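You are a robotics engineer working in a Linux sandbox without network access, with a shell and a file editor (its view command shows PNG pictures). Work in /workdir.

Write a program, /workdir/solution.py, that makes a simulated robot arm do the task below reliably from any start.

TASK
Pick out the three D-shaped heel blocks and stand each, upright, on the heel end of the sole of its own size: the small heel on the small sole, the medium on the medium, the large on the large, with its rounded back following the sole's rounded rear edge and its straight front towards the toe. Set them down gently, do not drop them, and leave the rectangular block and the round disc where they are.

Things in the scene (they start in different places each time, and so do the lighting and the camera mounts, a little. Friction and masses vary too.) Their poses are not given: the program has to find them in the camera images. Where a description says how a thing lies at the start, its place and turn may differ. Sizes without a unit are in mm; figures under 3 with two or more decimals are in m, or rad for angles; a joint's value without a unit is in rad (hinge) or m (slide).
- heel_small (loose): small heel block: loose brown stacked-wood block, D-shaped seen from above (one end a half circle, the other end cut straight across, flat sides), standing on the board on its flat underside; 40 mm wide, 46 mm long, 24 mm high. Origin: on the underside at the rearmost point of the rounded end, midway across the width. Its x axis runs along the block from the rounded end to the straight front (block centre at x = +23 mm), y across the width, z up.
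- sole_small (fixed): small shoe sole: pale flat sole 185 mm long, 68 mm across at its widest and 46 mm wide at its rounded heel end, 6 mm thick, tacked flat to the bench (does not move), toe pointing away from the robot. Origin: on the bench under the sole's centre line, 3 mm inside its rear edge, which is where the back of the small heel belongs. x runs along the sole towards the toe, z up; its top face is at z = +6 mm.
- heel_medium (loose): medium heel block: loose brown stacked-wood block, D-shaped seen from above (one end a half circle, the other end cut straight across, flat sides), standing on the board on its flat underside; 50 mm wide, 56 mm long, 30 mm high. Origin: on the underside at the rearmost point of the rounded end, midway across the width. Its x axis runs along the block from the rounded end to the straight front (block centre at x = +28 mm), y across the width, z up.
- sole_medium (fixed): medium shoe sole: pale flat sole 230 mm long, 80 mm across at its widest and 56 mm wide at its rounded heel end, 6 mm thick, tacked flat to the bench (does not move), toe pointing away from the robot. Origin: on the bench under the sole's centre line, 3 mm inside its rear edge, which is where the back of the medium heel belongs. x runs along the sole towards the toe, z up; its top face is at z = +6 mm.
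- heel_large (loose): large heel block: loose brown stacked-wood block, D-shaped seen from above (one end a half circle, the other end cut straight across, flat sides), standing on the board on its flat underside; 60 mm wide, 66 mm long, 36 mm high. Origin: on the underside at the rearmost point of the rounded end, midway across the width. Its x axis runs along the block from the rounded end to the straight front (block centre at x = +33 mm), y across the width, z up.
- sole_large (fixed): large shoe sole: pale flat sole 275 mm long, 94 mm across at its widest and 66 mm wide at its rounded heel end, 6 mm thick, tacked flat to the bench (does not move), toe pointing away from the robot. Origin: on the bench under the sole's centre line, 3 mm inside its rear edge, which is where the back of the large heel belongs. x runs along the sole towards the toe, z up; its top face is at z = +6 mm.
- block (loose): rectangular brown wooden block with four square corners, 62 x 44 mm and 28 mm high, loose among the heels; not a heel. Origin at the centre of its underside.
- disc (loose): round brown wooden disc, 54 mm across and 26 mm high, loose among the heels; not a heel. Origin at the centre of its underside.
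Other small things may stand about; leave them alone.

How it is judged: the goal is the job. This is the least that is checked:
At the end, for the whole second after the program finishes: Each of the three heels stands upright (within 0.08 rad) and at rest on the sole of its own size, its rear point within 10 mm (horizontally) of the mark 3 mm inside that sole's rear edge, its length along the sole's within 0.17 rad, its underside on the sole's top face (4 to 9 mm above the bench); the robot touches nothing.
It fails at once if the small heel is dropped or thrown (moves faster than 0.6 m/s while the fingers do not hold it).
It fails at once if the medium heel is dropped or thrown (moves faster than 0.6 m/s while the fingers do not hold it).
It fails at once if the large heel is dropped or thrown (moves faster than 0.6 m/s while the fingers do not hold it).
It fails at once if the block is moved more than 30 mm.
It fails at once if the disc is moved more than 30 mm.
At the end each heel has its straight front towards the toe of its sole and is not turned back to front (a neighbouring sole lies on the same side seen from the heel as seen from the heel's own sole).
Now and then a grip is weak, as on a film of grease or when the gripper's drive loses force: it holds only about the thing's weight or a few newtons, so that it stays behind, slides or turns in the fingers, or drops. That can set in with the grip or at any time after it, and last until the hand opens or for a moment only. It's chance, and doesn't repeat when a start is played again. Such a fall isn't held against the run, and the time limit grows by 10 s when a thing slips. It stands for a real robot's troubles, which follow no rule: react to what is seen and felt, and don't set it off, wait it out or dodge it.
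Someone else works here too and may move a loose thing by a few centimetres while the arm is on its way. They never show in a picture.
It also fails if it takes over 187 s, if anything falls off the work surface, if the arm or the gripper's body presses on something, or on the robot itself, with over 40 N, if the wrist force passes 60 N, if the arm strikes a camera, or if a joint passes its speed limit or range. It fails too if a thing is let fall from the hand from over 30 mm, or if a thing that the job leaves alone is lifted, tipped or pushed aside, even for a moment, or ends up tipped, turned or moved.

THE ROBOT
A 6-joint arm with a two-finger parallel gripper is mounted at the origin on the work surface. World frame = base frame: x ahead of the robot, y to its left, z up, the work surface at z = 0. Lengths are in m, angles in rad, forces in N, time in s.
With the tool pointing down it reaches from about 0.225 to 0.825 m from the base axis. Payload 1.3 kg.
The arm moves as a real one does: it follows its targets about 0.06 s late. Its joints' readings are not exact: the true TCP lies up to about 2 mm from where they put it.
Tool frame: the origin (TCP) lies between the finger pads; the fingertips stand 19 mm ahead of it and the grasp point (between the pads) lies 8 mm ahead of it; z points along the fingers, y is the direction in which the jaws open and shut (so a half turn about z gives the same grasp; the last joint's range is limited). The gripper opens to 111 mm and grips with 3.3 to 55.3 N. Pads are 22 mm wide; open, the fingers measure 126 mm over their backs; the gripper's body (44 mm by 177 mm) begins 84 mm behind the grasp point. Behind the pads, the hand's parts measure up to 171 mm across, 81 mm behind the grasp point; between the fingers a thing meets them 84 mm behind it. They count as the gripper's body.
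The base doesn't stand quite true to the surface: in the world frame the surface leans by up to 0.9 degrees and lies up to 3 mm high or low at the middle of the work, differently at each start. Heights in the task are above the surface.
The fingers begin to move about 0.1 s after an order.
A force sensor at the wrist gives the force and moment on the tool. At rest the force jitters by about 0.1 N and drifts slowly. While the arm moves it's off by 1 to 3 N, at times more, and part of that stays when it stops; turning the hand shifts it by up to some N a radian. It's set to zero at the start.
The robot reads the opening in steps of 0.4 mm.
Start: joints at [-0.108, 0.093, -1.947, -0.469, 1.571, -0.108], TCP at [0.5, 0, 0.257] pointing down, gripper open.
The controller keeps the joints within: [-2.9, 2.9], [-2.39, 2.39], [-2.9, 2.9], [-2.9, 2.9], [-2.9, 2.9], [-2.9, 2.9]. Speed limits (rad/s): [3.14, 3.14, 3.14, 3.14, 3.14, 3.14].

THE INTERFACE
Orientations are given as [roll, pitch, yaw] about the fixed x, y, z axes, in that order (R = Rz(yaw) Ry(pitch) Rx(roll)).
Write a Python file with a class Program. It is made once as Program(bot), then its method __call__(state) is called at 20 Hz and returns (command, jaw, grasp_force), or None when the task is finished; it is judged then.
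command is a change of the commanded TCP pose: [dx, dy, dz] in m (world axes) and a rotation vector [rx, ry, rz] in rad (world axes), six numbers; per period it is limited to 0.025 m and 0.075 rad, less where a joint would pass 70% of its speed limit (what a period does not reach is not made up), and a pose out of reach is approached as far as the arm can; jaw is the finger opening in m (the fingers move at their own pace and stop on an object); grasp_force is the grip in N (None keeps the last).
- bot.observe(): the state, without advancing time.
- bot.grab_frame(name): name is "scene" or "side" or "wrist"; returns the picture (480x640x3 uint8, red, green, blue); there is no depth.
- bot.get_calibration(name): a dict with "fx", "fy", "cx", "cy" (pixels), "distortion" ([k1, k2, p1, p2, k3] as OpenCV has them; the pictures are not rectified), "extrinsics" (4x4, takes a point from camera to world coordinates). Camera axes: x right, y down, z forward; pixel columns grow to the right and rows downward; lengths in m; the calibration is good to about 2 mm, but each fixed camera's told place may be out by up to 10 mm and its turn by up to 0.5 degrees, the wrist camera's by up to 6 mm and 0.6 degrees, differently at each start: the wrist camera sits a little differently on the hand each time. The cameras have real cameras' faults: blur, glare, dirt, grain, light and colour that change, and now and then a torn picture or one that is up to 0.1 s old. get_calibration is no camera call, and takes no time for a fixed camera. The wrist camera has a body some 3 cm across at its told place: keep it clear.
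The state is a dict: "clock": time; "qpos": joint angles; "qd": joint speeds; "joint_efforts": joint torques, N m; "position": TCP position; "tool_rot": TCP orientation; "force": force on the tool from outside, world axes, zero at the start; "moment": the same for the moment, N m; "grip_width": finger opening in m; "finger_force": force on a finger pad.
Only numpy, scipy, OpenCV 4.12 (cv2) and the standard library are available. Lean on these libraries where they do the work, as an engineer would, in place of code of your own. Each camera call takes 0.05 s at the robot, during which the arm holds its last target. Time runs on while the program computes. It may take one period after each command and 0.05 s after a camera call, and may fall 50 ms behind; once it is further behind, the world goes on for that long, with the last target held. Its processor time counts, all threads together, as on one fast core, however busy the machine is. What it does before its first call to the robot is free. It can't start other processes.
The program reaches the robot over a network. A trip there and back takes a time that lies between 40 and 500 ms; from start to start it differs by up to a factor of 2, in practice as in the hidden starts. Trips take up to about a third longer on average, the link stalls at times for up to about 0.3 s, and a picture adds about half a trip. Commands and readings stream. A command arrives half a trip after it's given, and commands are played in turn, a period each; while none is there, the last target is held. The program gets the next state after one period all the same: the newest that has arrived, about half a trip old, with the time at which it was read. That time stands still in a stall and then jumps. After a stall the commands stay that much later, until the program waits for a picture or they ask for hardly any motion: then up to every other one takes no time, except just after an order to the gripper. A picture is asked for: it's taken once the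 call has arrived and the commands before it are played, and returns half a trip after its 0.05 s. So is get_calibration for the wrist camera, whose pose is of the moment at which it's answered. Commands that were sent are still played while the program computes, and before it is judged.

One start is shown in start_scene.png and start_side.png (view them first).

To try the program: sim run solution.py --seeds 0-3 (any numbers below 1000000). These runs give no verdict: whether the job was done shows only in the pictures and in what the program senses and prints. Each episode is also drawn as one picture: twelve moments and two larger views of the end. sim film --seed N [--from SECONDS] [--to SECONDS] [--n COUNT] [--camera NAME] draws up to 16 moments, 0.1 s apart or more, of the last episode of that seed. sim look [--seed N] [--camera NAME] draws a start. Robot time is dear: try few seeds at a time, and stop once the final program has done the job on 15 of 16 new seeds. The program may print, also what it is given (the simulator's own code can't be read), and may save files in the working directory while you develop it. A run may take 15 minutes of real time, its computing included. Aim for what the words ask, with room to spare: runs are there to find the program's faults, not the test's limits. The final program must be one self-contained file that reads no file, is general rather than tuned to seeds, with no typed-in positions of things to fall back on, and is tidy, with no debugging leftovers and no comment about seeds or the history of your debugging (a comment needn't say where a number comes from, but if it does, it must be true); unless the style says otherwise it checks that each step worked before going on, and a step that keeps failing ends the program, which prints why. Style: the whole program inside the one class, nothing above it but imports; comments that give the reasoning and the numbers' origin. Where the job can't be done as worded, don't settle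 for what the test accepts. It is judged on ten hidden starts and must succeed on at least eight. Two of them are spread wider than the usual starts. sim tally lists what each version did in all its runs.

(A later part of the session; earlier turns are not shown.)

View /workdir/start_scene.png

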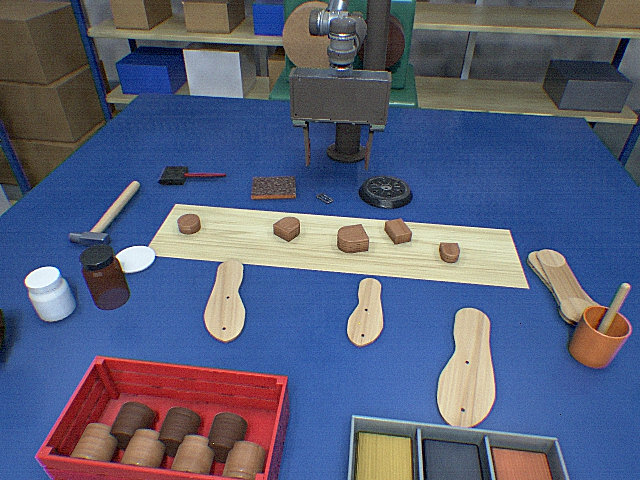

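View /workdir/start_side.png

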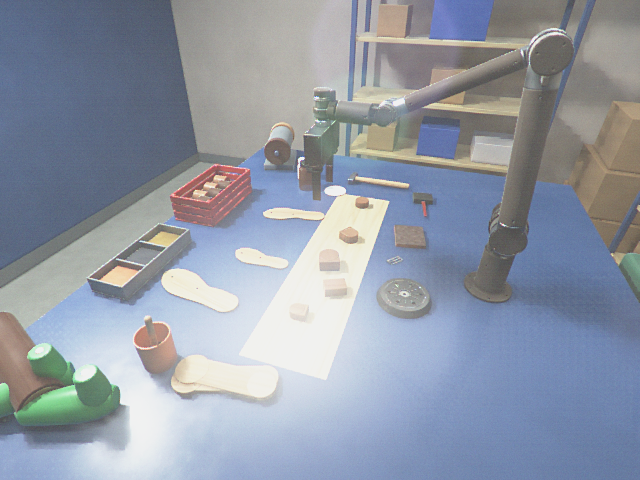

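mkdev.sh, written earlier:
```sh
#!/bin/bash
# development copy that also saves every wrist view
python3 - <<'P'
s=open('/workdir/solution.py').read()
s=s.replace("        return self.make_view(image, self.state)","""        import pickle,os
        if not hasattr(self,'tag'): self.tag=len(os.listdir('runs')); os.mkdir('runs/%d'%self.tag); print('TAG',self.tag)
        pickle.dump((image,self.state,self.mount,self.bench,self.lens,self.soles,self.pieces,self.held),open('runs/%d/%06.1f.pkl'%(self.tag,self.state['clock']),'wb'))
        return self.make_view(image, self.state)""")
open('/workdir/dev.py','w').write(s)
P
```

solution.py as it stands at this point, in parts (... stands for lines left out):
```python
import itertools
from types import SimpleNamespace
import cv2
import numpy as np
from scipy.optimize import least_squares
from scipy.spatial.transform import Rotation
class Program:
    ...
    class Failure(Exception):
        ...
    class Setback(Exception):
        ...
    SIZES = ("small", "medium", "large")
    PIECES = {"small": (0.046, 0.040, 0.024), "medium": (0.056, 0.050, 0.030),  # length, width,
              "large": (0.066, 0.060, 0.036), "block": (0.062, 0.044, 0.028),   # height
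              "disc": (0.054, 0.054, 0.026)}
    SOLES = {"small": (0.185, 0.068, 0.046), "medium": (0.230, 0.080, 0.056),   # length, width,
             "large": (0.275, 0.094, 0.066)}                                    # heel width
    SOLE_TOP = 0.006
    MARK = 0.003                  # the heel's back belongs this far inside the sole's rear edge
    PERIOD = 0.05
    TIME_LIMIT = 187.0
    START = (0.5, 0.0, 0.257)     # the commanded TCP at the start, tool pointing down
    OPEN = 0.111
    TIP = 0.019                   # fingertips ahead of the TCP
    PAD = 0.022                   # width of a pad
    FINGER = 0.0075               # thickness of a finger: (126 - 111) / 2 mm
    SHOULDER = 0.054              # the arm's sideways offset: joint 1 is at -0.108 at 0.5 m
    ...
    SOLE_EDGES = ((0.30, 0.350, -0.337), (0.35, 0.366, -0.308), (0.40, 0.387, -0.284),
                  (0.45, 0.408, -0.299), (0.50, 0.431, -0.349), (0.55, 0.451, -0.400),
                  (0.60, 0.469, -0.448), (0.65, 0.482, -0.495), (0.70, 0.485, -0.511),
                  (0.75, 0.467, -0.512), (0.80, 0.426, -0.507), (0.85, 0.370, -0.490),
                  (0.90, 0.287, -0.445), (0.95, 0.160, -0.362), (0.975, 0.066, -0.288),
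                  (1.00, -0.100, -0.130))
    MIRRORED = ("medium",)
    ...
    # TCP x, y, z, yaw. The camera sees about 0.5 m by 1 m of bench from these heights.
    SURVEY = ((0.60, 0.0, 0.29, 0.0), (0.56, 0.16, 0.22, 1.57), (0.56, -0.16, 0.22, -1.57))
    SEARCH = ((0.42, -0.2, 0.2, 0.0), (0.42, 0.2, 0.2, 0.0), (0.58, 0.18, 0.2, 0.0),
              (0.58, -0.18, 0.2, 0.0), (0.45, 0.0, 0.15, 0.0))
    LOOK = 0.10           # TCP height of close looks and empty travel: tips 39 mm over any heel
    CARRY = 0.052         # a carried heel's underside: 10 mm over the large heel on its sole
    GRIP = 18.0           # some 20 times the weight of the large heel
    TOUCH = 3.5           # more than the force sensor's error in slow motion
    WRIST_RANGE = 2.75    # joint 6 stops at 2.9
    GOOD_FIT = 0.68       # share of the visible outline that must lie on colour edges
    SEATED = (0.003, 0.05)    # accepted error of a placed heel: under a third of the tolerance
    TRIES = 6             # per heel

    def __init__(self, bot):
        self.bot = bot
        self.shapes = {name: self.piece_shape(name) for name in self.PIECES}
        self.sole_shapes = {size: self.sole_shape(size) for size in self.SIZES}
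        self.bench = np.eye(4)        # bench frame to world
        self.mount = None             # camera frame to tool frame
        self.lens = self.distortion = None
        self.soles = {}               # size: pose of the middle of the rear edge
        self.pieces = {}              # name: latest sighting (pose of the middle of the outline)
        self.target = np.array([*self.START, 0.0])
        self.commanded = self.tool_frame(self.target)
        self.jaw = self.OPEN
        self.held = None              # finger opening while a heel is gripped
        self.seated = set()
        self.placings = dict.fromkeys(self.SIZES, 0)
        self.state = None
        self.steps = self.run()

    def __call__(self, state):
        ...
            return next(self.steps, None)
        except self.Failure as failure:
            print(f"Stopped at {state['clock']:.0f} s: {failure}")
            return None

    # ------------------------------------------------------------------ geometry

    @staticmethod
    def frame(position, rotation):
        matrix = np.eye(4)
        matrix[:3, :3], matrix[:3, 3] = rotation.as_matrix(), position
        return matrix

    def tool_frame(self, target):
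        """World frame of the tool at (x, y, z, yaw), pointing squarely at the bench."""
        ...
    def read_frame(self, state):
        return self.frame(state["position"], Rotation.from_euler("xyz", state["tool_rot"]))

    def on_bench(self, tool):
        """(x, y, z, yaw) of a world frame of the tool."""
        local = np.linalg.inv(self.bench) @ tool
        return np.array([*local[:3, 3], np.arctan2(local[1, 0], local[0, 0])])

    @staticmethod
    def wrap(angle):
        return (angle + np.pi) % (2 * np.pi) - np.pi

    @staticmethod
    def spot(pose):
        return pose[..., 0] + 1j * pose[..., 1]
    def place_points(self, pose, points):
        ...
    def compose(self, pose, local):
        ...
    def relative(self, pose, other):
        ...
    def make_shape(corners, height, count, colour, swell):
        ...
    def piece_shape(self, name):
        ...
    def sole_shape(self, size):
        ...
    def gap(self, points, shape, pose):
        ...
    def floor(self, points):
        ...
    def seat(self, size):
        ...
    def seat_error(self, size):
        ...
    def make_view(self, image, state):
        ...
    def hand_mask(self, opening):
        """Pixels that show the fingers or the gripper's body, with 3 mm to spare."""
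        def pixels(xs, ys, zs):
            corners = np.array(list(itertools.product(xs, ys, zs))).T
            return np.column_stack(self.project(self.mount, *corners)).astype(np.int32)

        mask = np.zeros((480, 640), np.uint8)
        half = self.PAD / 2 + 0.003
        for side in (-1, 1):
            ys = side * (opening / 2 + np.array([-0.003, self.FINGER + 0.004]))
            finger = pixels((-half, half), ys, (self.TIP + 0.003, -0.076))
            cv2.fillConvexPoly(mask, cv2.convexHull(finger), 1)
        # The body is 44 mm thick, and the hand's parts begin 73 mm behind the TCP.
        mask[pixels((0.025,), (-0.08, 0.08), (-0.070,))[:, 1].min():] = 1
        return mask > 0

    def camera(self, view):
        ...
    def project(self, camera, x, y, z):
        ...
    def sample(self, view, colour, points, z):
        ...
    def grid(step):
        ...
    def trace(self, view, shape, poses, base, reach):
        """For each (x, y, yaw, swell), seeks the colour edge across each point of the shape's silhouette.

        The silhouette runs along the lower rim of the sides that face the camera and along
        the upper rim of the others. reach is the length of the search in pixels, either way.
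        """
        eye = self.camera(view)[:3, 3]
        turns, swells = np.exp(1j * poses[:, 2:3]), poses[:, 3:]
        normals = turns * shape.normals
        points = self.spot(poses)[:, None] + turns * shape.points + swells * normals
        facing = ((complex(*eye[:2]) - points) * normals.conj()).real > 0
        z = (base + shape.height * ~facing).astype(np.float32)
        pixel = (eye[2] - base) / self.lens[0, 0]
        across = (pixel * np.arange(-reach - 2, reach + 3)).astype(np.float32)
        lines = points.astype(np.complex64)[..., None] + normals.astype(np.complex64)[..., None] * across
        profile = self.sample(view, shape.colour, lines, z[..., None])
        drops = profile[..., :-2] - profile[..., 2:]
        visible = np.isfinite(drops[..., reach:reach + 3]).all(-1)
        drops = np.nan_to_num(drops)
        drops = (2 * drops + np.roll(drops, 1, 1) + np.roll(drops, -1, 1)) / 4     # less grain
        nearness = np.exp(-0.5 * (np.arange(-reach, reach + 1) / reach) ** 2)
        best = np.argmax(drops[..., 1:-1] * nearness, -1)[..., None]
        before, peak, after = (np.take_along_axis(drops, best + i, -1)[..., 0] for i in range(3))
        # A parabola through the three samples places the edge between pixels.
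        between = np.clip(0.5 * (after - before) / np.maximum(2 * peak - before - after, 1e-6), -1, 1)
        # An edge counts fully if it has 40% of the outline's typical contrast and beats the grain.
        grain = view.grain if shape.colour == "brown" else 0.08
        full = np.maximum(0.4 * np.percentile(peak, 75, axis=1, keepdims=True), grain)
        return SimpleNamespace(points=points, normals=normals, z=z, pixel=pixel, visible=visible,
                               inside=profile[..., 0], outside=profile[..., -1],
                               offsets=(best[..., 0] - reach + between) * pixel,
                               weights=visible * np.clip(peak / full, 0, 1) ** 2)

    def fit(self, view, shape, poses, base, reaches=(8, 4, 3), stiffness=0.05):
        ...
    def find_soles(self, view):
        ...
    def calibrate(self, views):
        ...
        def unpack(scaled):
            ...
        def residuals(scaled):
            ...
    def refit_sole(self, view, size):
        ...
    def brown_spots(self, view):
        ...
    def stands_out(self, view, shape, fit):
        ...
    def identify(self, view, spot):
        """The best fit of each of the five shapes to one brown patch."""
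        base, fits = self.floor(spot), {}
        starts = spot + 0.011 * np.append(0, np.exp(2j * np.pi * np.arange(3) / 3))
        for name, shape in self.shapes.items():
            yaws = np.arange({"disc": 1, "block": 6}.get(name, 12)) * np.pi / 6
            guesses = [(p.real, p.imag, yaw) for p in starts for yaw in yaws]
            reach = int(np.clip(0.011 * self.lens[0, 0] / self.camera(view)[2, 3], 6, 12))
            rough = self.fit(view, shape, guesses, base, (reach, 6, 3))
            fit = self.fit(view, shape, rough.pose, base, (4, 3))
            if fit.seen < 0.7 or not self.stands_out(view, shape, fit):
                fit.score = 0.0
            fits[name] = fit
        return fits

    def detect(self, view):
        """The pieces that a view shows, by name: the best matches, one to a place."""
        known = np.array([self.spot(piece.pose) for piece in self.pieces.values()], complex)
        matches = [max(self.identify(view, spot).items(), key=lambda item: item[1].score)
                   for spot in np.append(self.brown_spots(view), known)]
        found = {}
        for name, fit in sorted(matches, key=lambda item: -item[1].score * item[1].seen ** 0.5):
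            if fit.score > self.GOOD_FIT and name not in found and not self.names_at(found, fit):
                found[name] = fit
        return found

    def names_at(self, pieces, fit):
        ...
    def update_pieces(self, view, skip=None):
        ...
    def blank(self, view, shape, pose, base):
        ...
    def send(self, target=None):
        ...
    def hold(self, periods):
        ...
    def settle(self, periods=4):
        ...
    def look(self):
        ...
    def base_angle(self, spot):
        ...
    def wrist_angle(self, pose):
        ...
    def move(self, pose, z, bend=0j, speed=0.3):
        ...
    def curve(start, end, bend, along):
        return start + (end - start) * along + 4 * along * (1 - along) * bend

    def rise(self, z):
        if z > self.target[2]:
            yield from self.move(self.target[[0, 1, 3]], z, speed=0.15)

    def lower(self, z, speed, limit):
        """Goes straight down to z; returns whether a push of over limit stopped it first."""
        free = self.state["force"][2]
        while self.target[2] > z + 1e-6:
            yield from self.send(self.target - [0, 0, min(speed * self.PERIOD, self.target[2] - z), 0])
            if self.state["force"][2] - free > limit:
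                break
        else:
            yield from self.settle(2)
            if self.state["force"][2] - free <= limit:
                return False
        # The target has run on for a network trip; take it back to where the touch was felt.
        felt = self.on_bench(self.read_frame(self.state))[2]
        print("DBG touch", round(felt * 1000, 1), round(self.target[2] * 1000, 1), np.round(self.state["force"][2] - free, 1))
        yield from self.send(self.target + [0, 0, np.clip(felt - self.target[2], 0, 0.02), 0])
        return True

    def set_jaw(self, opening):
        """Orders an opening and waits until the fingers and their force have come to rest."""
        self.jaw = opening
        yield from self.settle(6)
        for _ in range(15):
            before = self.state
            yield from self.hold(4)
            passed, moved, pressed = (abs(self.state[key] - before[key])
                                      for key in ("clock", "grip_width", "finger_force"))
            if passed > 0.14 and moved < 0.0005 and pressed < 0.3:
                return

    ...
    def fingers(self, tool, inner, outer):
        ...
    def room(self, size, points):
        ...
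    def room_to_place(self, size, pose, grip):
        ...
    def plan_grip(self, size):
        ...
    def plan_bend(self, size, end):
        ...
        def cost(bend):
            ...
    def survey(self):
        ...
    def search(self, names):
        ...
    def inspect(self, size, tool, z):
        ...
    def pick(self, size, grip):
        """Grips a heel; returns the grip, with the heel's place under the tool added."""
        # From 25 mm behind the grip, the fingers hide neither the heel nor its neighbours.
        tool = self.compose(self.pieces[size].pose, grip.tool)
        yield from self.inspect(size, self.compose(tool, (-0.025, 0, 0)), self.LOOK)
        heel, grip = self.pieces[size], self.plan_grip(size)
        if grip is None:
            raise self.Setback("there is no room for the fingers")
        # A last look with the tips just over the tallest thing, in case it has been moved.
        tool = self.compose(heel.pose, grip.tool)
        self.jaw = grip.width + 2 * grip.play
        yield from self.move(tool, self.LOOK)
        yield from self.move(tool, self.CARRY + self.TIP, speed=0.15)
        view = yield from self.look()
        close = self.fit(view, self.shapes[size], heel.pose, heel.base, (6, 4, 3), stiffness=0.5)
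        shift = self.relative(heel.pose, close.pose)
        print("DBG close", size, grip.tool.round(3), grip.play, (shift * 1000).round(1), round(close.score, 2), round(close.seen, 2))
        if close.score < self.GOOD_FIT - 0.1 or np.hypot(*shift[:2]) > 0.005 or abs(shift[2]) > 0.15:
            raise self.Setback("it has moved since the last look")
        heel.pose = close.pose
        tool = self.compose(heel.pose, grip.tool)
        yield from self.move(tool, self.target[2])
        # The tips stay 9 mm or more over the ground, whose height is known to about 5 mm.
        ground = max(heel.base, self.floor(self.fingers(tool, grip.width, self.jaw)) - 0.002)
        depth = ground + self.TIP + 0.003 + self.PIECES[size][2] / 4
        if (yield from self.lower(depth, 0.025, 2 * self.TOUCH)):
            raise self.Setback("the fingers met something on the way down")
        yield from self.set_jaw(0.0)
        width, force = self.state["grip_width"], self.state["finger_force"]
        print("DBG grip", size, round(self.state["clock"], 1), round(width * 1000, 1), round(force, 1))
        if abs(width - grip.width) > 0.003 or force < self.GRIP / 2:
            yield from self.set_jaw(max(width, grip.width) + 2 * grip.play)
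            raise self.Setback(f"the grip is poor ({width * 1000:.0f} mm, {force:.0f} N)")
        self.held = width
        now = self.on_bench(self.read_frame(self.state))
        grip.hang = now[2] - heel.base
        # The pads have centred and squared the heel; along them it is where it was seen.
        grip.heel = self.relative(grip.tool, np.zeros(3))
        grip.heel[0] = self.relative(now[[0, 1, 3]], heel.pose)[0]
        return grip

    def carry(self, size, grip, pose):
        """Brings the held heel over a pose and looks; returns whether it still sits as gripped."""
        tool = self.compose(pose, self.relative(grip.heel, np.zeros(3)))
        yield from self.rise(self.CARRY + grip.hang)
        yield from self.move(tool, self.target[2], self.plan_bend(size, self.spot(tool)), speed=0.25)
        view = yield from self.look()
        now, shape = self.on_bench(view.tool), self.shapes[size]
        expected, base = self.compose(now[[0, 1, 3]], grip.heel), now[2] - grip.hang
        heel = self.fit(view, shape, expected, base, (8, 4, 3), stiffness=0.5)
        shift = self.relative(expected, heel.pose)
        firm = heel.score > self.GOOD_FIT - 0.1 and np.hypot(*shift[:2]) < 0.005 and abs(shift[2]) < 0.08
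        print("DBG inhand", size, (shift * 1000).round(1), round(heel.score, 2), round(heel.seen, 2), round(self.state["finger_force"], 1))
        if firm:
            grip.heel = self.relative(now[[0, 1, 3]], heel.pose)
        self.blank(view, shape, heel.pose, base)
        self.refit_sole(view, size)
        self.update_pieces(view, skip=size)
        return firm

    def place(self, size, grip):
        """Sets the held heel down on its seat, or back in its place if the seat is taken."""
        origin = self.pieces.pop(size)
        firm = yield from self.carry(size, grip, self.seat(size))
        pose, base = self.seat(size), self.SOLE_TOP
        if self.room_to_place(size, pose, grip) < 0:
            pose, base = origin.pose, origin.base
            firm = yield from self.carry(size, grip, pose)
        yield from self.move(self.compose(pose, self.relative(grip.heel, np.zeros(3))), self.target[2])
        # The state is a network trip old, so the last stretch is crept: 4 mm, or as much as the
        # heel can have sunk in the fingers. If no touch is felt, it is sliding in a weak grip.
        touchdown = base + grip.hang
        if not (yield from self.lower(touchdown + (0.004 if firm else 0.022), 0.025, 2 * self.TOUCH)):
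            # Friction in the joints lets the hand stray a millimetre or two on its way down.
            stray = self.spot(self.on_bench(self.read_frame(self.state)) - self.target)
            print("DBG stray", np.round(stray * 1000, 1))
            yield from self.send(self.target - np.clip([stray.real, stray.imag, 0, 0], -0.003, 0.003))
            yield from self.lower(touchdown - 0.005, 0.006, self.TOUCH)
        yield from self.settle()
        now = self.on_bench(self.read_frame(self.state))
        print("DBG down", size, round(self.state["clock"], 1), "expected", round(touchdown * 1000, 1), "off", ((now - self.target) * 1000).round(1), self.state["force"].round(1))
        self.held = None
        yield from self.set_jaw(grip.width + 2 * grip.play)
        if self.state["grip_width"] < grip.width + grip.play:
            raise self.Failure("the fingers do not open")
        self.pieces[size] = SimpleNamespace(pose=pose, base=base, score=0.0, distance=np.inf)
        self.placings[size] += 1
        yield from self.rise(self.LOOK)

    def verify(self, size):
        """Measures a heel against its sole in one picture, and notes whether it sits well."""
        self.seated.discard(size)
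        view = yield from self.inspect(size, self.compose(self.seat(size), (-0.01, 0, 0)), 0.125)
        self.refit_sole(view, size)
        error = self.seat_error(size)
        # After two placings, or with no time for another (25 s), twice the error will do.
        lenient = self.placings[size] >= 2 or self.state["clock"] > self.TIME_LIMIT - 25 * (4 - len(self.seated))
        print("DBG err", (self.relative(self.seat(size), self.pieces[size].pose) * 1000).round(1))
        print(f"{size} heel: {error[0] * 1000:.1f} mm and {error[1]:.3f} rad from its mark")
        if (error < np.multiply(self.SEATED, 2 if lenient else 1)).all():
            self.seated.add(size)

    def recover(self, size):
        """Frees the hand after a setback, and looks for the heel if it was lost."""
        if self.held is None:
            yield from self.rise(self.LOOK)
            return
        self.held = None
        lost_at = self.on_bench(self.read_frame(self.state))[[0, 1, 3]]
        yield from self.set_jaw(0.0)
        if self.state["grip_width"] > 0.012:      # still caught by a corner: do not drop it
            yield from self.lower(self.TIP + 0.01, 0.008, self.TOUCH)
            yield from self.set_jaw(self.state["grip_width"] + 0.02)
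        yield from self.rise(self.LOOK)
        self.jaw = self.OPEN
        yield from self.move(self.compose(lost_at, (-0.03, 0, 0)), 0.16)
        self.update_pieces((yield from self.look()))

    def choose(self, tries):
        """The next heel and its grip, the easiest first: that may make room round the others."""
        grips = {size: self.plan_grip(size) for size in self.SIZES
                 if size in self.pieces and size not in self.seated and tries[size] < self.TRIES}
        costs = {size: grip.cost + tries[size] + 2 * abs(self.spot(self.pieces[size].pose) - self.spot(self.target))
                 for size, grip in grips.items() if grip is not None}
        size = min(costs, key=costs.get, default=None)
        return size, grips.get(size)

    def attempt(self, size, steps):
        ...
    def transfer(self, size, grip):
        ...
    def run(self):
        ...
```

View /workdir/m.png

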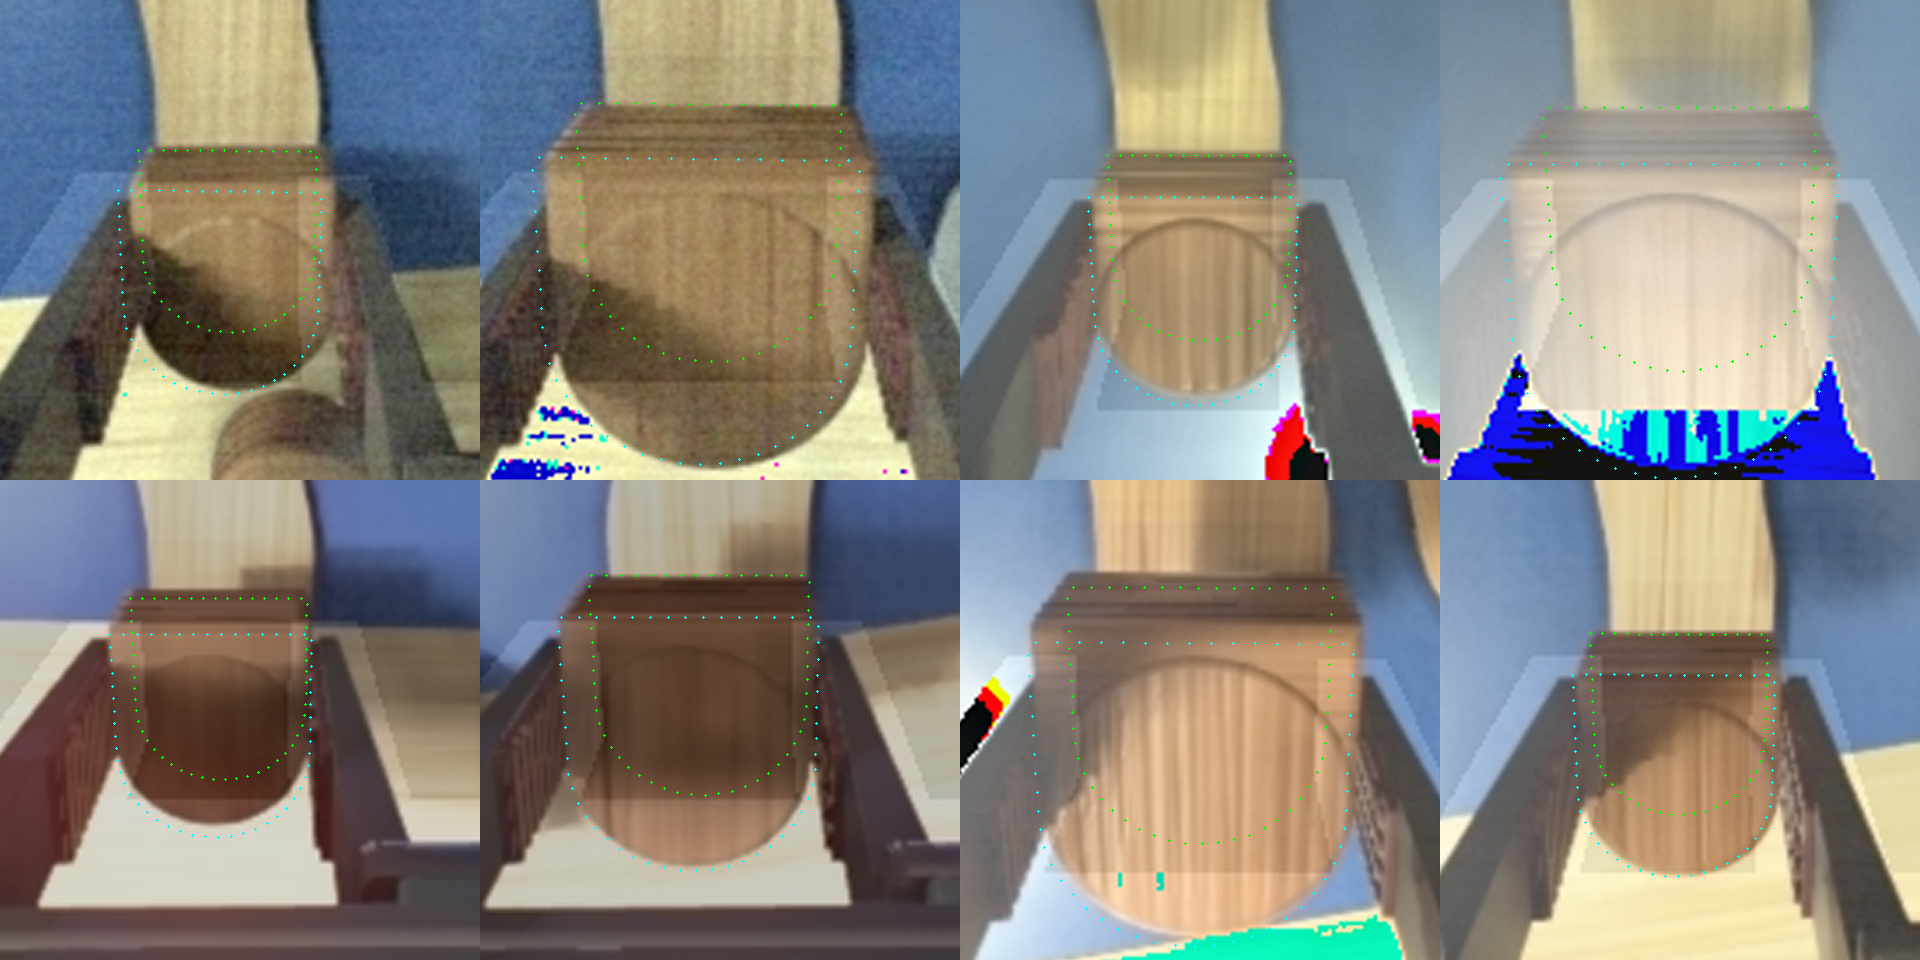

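```bash
cd /workdir; python3 - <<'E'
s=open('solution.py').read()
def rep(a,b):
    global s
    assert s.count(a)==1,(s.count(a),a)
    s=s.replace(a,b)
rep("""        half = self.PAD / 2 + 0.003
""","""        half = self.PAD / 2 + 0.003
        # The top of a held heel is about level with the TCP, and hides the tips below it.
        tip = self.TIP + 0.003 if self.held is None else 0.0
""")
rep("(self.TIP + 0.003, -0.076))","(tip, -0.076))")
rep("""        # The body is 44 mm thick, and the hand's parts begin 73 mm behind the TCP.
        mask[pixels((0.025,), (-0.08, 0.08), (-0.070,))""","""        # The body is 44 mm thick and begins 76 mm behind the TCP.
        mask[pixels((0.025,), (-0.08, 0.08), (-0.076,))""")
rep("""        # An edge counts fully if it has 40% of the outline's typical contrast and beats the grain.
        grain = view.grain if shape.colour == "brown" else 0.08
        full = np.maximum(0.4 * np.percentile(peak, 75, axis=1, keepdims=True), grain)
""","""        # An edge counts fully at 40% of the outline's typical contrast, within bounds: weaker
        # ones are grain, and stronger ones are real whatever the rest looks like.
        bounds = (view.grain, 0.04) if shape.colour == "brown" else (0.08, 0.3)
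        full = np.clip(0.4 * np.percentile(peak, 75, axis=1, keepdims=True), *bounds)
""")
rep("""                fit.score = 0.0
""","""                fit.score = 0.0
            elif name in self.names_at(self.pieces, fit):
                fit.merit = 0.1     # it was there before
""".replace("""            elif name in self.names_at(self.pieces, fit):
                fit.merit = 0.1     # it was there before
""","""            # A shape that was there before gets the benefit of the doubt.
            fit.merit = fit.score + 0.1 * (name in self.names_at(self.pieces, fit))
"""))
rep("key=lambda item: item[1].score)\n","key=lambda item: item[1].merit)\n")
rep("-item[1].score * item[1].seen ** 0.5","-item[1].merit * item[1].seen ** 0.5")
rep("if fit.score > self.GOOD_FIT and name not in found","if fit.merit > self.GOOD_FIT and name not in found")
rep("GOOD_FIT = 0.68","GOOD_FIT = 0.7 ")
rep("""if close.score < self.GOOD_FIT - 0.1""","""if close.score < self.GOOD_FIT - 0.15""")
rep("""heel.score > self.GOOD_FIT - 0.1 ""","""heel.score > self.GOOD_FIT - 0.15 """)
a=s.index("    def lower("); b=s.index("    def set_jaw")
s=s[:a]+'''    def lower(self, z, speed, limit):
        """Goes straight down to z; returns whether a push of over limit stopped it first."""
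        free = self.state["force"][2]
        while self.target[2] > z + 1e-6:
            yield from self.send(self.target - [0, 0, min(speed * self.PERIOD, self.target[2] - z), 0])
            if self.state["force"][2] - free > limit or self.target[2] <= z + 1e-6:
                yield from self.settle(3)       # a jolt passes, a touch does not
                if self.state["force"][2] - free > limit:
                    print("DBG touch", round(self.here()[2] * 1000, 1), round(self.target[2] * 1000, 1), np.round(self.state["force"][2] - free, 1))
                    return True
        return False

    def ease(self):
        """Takes the target back to the hand after a touch: it has run on for a network trip."""
        yield from self.rise(self.here()[2])
        yield from self.settle()

'''+s[b:]
rep("""    @staticmethod
    def wrap""","""    def here(self):
        return self.on_bench(self.read_frame(self.state))

    @staticmethod
    def wrap""")
s=s.replace("self.on_bench(self.read_frame(self.state))","self.here()").replace("        return self.here()\n","        return self.on_bench(self.read_frame(self.state))\n")
rep("""        if (yield from self.lower(depth, 0.025, 2 * self.TOUCH)):
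            raise self.Setback("the fingers met something on the way down")
""","""        if (yield from self.lower(depth, 0.025, self.BUMP)):
            if self.here()[2] > depth + 0.007:
                raise self.Setback("the fingers met something on the way down")
            yield from self.rise(self.here()[2] + 0.004)      # the ground is higher than thought
""")
rep("""    TOUCH = 3.5           # more than the force sensor's error in slow motion
""","""    BUMP = 5.0            # more than the force sensor's error in motion, 1 to 3 N
    TOUCH = 2.0           # well over its jitter when creeping
""")
a=s.index("        yield from self.move(self.compose(pose, self.relative(grip.heel, np.zeros(3))), self.target[2])"); b=s.index("        now = self.here()\n        print(\"DBG down\"")
s=s[:a]+'''        aim = self.compose(pose, self.aims[size])
        yield from self.move(self.compose(aim, self.relative(grip.heel, np.zeros(3))), self.target[2])
        # The state is a network trip old, so the last stretch is crept: 6 mm, or as much as the
        # heel can have sunk in the fingers. If no touch is felt, it is sliding in a weak grip.
        touchdown = base + grip.hang
        if not (yield from self.lower(touchdown + (0.006 if firm else 0.022), 0.025, self.BUMP)):
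            yield from self.lower(touchdown - 0.006, 0.005, self.TOUCH)
        yield from self.ease()
'''+s[b:]
rep("        self.placings = dict","        self.aims = {size: np.zeros(3) for size in self.SIZES}    # offsets learnt from near misses\n        self.placings = dict")
rep("""            self.seated.add(size)
""","""            self.seated.add(size)
        elif error[0] < 0.008:      # a near miss is mostly the camera's error, and would recur
            self.aims[size][:2] -= 0.7 * self.relative(self.seat(size), self.pieces[size].pose)[:2]
""")
rep("self.lower(self.TIP + 0.01, 0.008, self.TOUCH)","self.lower(self.TIP + 0.01, 0.01, self.TOUCH)")
rep("grip.cost + tries[size] + 2","grip.cost + 2 * (tries[size] // 2) + 2")
rep("""            if passed > 0.14""","""            if opening == 0 and self.state["finger_force"] < 16: print("DBG jaw", round(self.state["clock"], 2), round(self.state["grip_width"] * 1000, 1), round(self.state["finger_force"], 1))
            if passed > 0.14""")
open('solution.py','w').write(s)
E
./mkdev.sh; sim run dev.py --seeds 10 | grep -v "found"; sim run dev.py --seeds 17 | grep -v "found"; sim run dev.py --seeds 28 | grep -v "found";  sim run dev.py --seeds 20 | grep -v "found"
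```

```text
seed 10: ran (92.01 s, 4.2 s of it while the program computed)
  peaks (forces smoothed over 0.04 s; joint_speed as a share of its limit): {'wrist_N': 7.82, 'joint_speed': 0.36}
  printed:
    TAG 4
    DBG calib [ 1.3 -3.3 -2.  -3.3  9.  -4.4 -0.3 -1.   8.2  1.1] 1.0007 0.6 924
    DBG inspect large 17.5 [ 0.481  -0.1013  0.9722] 0.92
    DBG close large [0.005 0.    0.   ] 0.01 [  0.2   0.2 -10.4] 0.97 1.0
    DBG grip large 22.6 59.8 18.0
    DBG inhand large [ 0.  -0.4  7.2] 0.95 0.43 18.0
    DBG sole large [-0.8  0.5  0.1] 0.98 0.82
    DBG touch 38.4 35.7 7.3
    DBG down large 31.6 expected 37.4 off [1.4 0.6 0.  9.7] [-0.8 -0.1  5.8]
    DBG inspect large 34.5 [ 0.6476  0.1638 -0.0439] 0.86
    DBG sole large [-0.9  0.2 -0.9] 0.97 0.89
    DBG err [ 0.3  1.  19.3]
    large heel: 0.4 mm and 0.019 rad from its mark
    DBG inspect medium 38.4 [0.5536 0.3925 1.9148] 0.95
    DBG close medium [0.005 0.    0.   ] 0.01 [0.3 0.1 0.1] 0.94 1.0
    DBG grip medium 43.5 49.8 18.0
    DBG inhand medium [0.3 0.2 3.4] 0.91 0.54 18.0
    DBG sole medium [-0.6 -0.1  1.5] 0.97 1.0
    DBG touch 33.6 30.5 8.2
    DBG down medium 53.8 expected 35.7 off [ 1.7  0.1 -0.   1.7] [-0.2 -0.1  7.5]
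    DBG inspect medium 56.9 [0.5993 0.0219 0.1223] 0.91
    DBG sole medium [-1.  -0.2  1.2] 0.98 1.0
    DBG err [ 2.7 -0.2 -6.2]
    medium heel: 2.7 mm and 0.006 rad from its mark
    DBG inspect small 60.2 [ 0.4674 -0.3331  6.3491] 0.98
    DBG close small [0.005 0.    0.   ] 0.01 [ 0.5  0.1 -7.6] 0.95 1.0
    DBG jaw 65.51 40.1 3.2
    DBG jaw 65.69 40.1 0.7
    DBG jaw 65.9 40.1 0.7
    DBG grip small 65.9 40.1 0.7
    small heel at 67 s: the grip is poor (40 mm, 1 N)
    DBG inspect small 69.2 [ 0.4673 -0.3335  6.3259] 0.97
    DBG close small [0.005 0.    0.   ] 0.01 [0.4 0.3 8.1] 0.94 1.0
    DBG grip small 74.4 39.8 18.0
    DBG inhand small [ 0.6 -0.2 15.6] 0.94 0.57 18.0
    DBG sole small [ 0.1 -1.  -8.7] 0.99 1.0
    DBG touch 35.4 32.4 7.8
    DBG down small 82.9 expected 34.4 off [ 1.6 -0.5  0.   0.1] [0.  0.1 7.4]
    DBG inspect small 86.0 [ 0.5539 -0.1509 -0.1438] 0.9
    DBG sole small [-0.6  1.   2.6] 0.98 1.0
    DBG err [ 0.9 -1.3 -6.3]
    small heel: 1.4 mm and 0.006 rad from its mark
    DBG inspect medium 88.3 [0.5995 0.022  0.1214] 0.9
    DBG sole medium [ 1.  -0.1  0.6] 0.98 1.0
    DBG err [ 2.  -0.1 -7.6]
    medium heel: 2.0 mm and 0.008 rad from its mark
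    DBG inspect large 90.4 [ 0.6481  0.1642 -0.0589] 0.89
    DBG sole large [0.3 0.3 1.2] 0.98 0.86
    DBG err [0.5 1.  3. ]
    large heel: 1.0 mm and 0.003 rad from its mark
    All three heels are seated after 90 s.
seed 10 drawn, picture: /workdir/pics/film_11_10.png
1 run
seed 17: ran (121.75 s, 5.2 s of it while the program computed)
  peaks (forces smoothed over 0.04 s; joint_speed as a share of its limit): {'wrist_N': 8.82, 'joint_speed': 0.33}
  printed:
    TAG 5
    DBG calib [-1.5  1.4 -0.6 -2.8  3.6 -9.9 -0.3  5.1 -0.4  1.6] 1.0201 0.7 749
    DBG inspect medium 17.6 [ 0.546  -0.0217  0.6406] 0.88
    DBG close medium [0.005 0.    0.   ] 0.01 [ -0.8  -0.2 -12.1] 0.91 1.0
    DBG grip medium 23.0 49.8 18.0
    DBG inhand medium [ 0.   1.  11.7] 0.94 0.41 18.0
    DBG sole medium [ 3.3 -0.9  1.2] 0.98 1.0
    DBG touch 33.8 30.4 8.4
    DBG down medium 32.8 expected 35.9 off [ 1.5 -1.2  0.  -0.5] [0.  0.1 7.2]
    DBG inspect medium 36.1 [ 0.546  -0.3089  0.0523] 0.9
    DBG sole medium [-1.  -0.6  2.5] 0.99 1.0
    DBG err [ 3.2 -1.3 18.9]
    medium heel: 3.7 mm and 0.019 rad from its mark
    DBG inspect medium 37.6 [ 0.5467 -0.3092  0.0325] 0.96
    DBG close medium [0.005 0.    0.   ] 0.01 [ -0.4  -0.1 -13.5] 0.97 1.0
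    DBG grip medium 42.7 49.8 18.0
    DBG inhand medium [-0.   0.7  9.8] 0.96 0.41 18.0
    DBG sole medium [ 0.9 -0.1  1.2] 0.98 1.0
    DBG touch 35.9 31.9 9.6
    DBG down medium 50.5 expected 35.9 off [ 1.8 -1.3 -0.  -0.6] [1.  0.3 8.1]
    DBG inspect medium 53.7 [ 0.5433 -0.3089  0.0385] 0.96
    DBG sole medium [-0.3 -0.3  0.2] 0.99 1.0
    DBG err [-0.1 -0.8  3.7]
    medium heel: 0.9 mm and 0.004 rad from its mark
    DBG inspect large 56.0 [ 0.4272 -0.1856  0.075 ] 0.98
    DBG close large [0.005 0.    0.   ] 0.01 [-0.1  0.1 12.2] 0.96 1.0
    DBG grip large 61.2 60.2 17.9
    DBG inhand large [-0.6  0.5 -3.8] 0.85 0.36 17.9
    DBG sole large [ 1.2  1.8 -5.3] 0.98 0.76
    DBG touch 39.3 35.9 9.2
    DBG down large 70.3 expected 37.4 off [1.9 0.3 0.  0.1] [0.1 0.4 7.2]
    DBG inspect large 73.5 [0.6085 0.0696 0.0267] 0.87
    DBG sole large [-0.4  0.2 -2.9] 0.99 0.82
    DBG err [  2.1   0.  -11.4]
    large heel: 2.1 mm and 0.011 rad from its mark
    DBG inspect small 78.1 [0.496  0.2116 0.0594] 0.94
    DBG close small [0.005 0.    0.   ] 0.01 [  0.2   0.3 -12.8] 0.77 1.0
    DBG grip small 83.6 40.1 17.9
    DBG inhand small [ 0.3  0.7 26.4] 0.9 0.5 17.9
    DBG sole small [-1.5  1.7 -6.5] 0.99 1.0
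    DBG touch 34.6 30.9 7.6
    DBG down small 92.3 expected 34.4 off [2.1 0.2 0.  0. ] [0.7 0.5 6.5]
    DBG inspect small 95.6 [0.6364 0.2483 6.2031] 0.93
    DBG sole small [-1.3  1.1 -2. ] 0.99 1.0
    DBG err [  3.4  -0.3 -23.8]
    small heel: 3.4 mm and 0.024 rad from its mark
    DBG inspect small 97.2 [0.6372 0.2475 6.1942] 0.87
    DBG close small [0.005 0.    0.   ] 0.01 [ -0.1  -0.4 -25.7] 0.88 1.0
    DBG grip small 102.3 40.5 17.8
    DBG inhand small [-0.9  0.7 42. ] 0.89 0.45 17.8
    DBG sole small [ 1.2 -1.  -3.9] 0.99 1.0
    DBG touch 34.1 30.5 8.1
    DBG down small 110.1 expected 34.2 off [ 2.1  0.   0.  -0.1] [0.8 0.8 6.4]
    DBG inspect small 113.4 [0.6338 0.2471 6.2188] 0.87
    DBG sole small [-0.8 -0.3  0.2] 0.99 1.0
    DBG err [ 0.5 -0.3 -4.3]
    small heel: 0.5 mm and 0.004 rad from its mark
    DBG inspect large 116.6 [0.6085 0.0694 0.0362] 0.88
    DBG sole large [ 0.2  0.  -1. ] 0.99 0.82
    DBG err [ 1.8 -0.2 -0.9]
    large heel: 1.8 mm and 0.001 rad from its mark
    DBG inspect medium 120.1 [ 0.5449 -0.307   0.022 ] 0.96
    DBG sole medium [1.7 1.5 1.6] 0.99 1.0
    DBG err [ -0.1  -0.5 -14.3]
    medium heel: 0.1 mm and 0.014 rad from its mark
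    All three heels are seated after 120 s.
seed 17 drawn, picture: /workdir/pics/film_12_17.png
1 run
seed 28: ran (89.64 s, 3.64 s of it while the program computed)
  peaks (forces smoothed over 0.04 s; joint_speed as a share of its limit): {'wrist_N': 9.82, 'joint_speed': 0.42}
  printed:
    TAG 6
    DBG calib [ 0.8  1.9  0.8 -7.6  2.9 -8.   0.1 -4.   0.7  1. ] 1.0091 0.6 783
    DBG inspect small 19.4 [ 0.5247 -0.2277  1.8643] 0.87
    DBG close small [0.005 0.    0.   ] 0.01 [ 0.3  0.5 24.5] 0.67 1.0
    DBG grip small 25.2 40.1 17.9
    DBG inhand small [  1.8  -0.1 -11.6] 0.79 0.59 17.9
    DBG sole small [-0.9 -0.1  1.8] 0.71 1.0
    DBG touch 35.8 32.2 10.3
    DBG down small 35.9 expected 34.4 off [2.2 0.3 0.  3.5] [ 0.8 -0.5  8.5]
    DBG inspect small 39.3 [ 0.4846  0.0178 -0.2118] 0.98
    DBG sole small [-0.5 -0.2  0.5] 0.72 1.0
    DBG err [ 0.9  1.1 -6.5]
    small heel: 1.5 mm and 0.007 rad from its mark
    DBG inspect large 41.8 [0.5246 0.192  0.017 ] 0.99
    DBG close large [0.005 0.    0.   ] 0.01 [  0.4   0.5 -11.5] 0.97 1.0
    DBG grip large 47.4 59.8 18.0
    DBG inhand large [-0.3 -0.2 11.2] 0.95 0.38 18.0
    DBG sole large [-2.   2.3 -4.7] 0.98 0.78
    DBG touch 37.9 33.8 10.1
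    DBG down large 56.2 expected 37.3 off [2.  0.9 0.  0.8] [-0.  -0.1  8. ]
    DBG inspect large 59.7 [0.5511 0.2983 0.1191] 0.92
    DBG sole large [-1.  -0.5 -4.6] 0.99 0.82
    DBG err [ 2.1  1.4 -6.2]
    large heel: 2.6 mm and 0.006 rad from its mark
    DBG inspect medium 62.6 [0.4227 0.2371 1.1969] 0.89
    DBG close medium [0.005 0.    0.   ] 0.01 [ 1.2  1.3 37. ] 0.75 1.0
    DBG grip medium 68.2 50.2 17.9
    DBG inhand medium [ -0.6  -0.1 -27.8] 0.89 0.39 17.9
    DBG sole medium [ 0.  -0.1  3. ] 0.99 1.0
    DBG touch 35.5 31.4 9.5
    DBG down medium 79.1 expected 35.9 off [ 2.3 -0.3 -0.   0.5] [ 0.3 -0.4  8.1]
    DBG inspect medium 82.4 [ 0.6062 -0.1341  0.1658] 0.94
    DBG sole medium [-1.  -0.4 -1.6] 0.99 1.0
    DBG err [ 1.9  0.  -3.2]
    medium heel: 1.9 mm and 0.003 rad from its mark
    DBG inspect small 85.0 [0.4852 0.018  6.0715] 0.98
    DBG sole small [ 0.7 -0.   1.9] 0.72 1.0
    DBG err [ 0.6  1.3 -8.3]
    small heel: 1.7 mm and 0.008 rad from its mark
    DBG inspect large 88.0 [0.5519 0.2984 0.1171] 0.93
    DBG sole large [ 0.8 -0.1 -0.8] 0.99 0.81
    DBG err [ 2.1  1.5 -7.4]
    large heel: 2.8 mm and 0.007 rad from its mark
    All three heels are seated after 88 s.
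seed 28 drawn, picture: /workdir/pics/film_13_28.png
1 run
seed 20: ran (98.65 s, 4.28 s of it while the program computed)
  peaks (forces smoothed over 0.04 s; joint_speed as a share of its limit): {'wrist_N': 8.62, 'joint_speed': 0.38}; upsets: ['heel_small was moved 26 mm at 4.3 s']
  printed:
    TAG 7
    DBG calib [ -3.2  -1.4   0.6   0.5   8.9 -18.4   0.3  -1.9  -1.2   1.1] 1.0067 0.58 852
    DBG inspect small 17.2 [ 0.5722  0.133  -0.16  ] 0.89
    DBG close small [0.005 0.    0.   ] 0.01 [  0.1  -0.6 -16.7] 0.85 1.0
    DBG grip small 22.7 39.8 18.0
    DBG inhand small [ 0.5 -0.1 13.3] 0.92 0.57 18.0
    DBG sole small [ 2.1 -0.  -1.8] 0.99 1.0
    DBG touch 33.4 30.1 8.3
    DBG down small 32.2 expected 34.4 off [1.7 0.6 0.  0.3] [-0.6 -0.1  7.9]
    DBG inspect small 35.6 [0.5278 0.2229 0.044 ] 0.92
    DBG sole small [-0.6  0.4  0.7] 0.99 1.0
    DBG err [ 1.3  0.7 18.6]
    small heel: 1.3 mm and 0.019 rad from its mark
    DBG inspect medium 39.5 [ 0.4121 -0.269   4.6386] 0.92
    DBG close medium [0.005 0.    0.   ] 0.01 [ 0.9 -0.1 -1.1] 0.91 1.0
    DBG jaw 44.84 49.8 6.1
    DBG jaw 45.04 49.8 3.6
    DBG jaw 45.26 49.8 3.6
    DBG grip medium 45.3 49.8 3.6
    medium heel at 46 s: the grip is poor (50 mm, 4 N)
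    DBG inspect medium 48.6 [ 0.413  -0.2687  4.6563] 0.93
    DBG close medium [0.005 0.    0.   ] 0.01 [ 0.9 -0.2 -8.1] 0.91 1.0
    DBG grip medium 54.1 49.8 18.0
    DBG inhand medium [ 0.3  0.2 16.9] 0.94 0.45 18.0
    DBG sole medium [-1.2 -1.2  0.4] 0.99 1.0
    DBG touch 36.5 33.2 6.7
    DBG down medium 63.9 expected 35.9 off [ 1.7 -0.5  0.  -5. ] [0.3 0.  5.8]
    DBG inspect medium 66.9 [ 0.5996 -0.2081  0.2237] 0.91
    DBG sole medium [-1.1  0.3  1.6] 0.99 1.0
    DBG err [ 1.1 -0.8 22. ]
    medium heel: 1.7 mm and 0.022 rad from its mark
    DBG inspect large 69.6 [ 0.4786 -0.1078  2.7945] 0.93
    DBG close large [ 0.     0.    -1.571] 0.01 [-0.  -0.8  5. ] 0.86 1.0
    DBG grip large 74.9 66.0 18.0
    DBG inhand large [ 0.3  0.3 18.4] 0.95 0.45 18.0
    DBG sole large [ 0.7 -0.8 -6.6] 0.98 0.9
    DBG touch 37.7 34.3 8.0
    DBG down large 86.1 expected 37.3 off [ 2.1 -0.4  0.  -0. ] [ 1.4 -1.   6.9]
    DBG inspect large 91.2 [ 0.5957 -0.0513 -0.0824] 0.85
    DBG sole large [-0.6 -0.2 -1.7] 0.99 0.85
    DBG err [1.1 1.1 0.3]
    large heel: 1.5 mm and 0.000 rad from its mark
    DBG inspect medium 93.4 [ 0.6004 -0.209   0.1964] 0.93
    DBG sole medium [ 0.3 -1.  -2. ] 0.99 1.0
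    DBG err [ 1.3 -0.7 -3.3]
    medium heel: 1.5 mm and 0.003 rad from its mark
    DBG inspect small 96.9 [0.5285 0.2221 0.0505] 0.94
    DBG sole small [ 0.5 -0.7 -2.5] 0.99 1.0
    DBG err [ 1.4  0.5 27.5]
    small heel: 1.4 mm and 0.028 rad from its mark
    All three heels are seated after 97 s.
seed 20 drawn, picture: /workdir/pics/film_14_20.png
1 run
```

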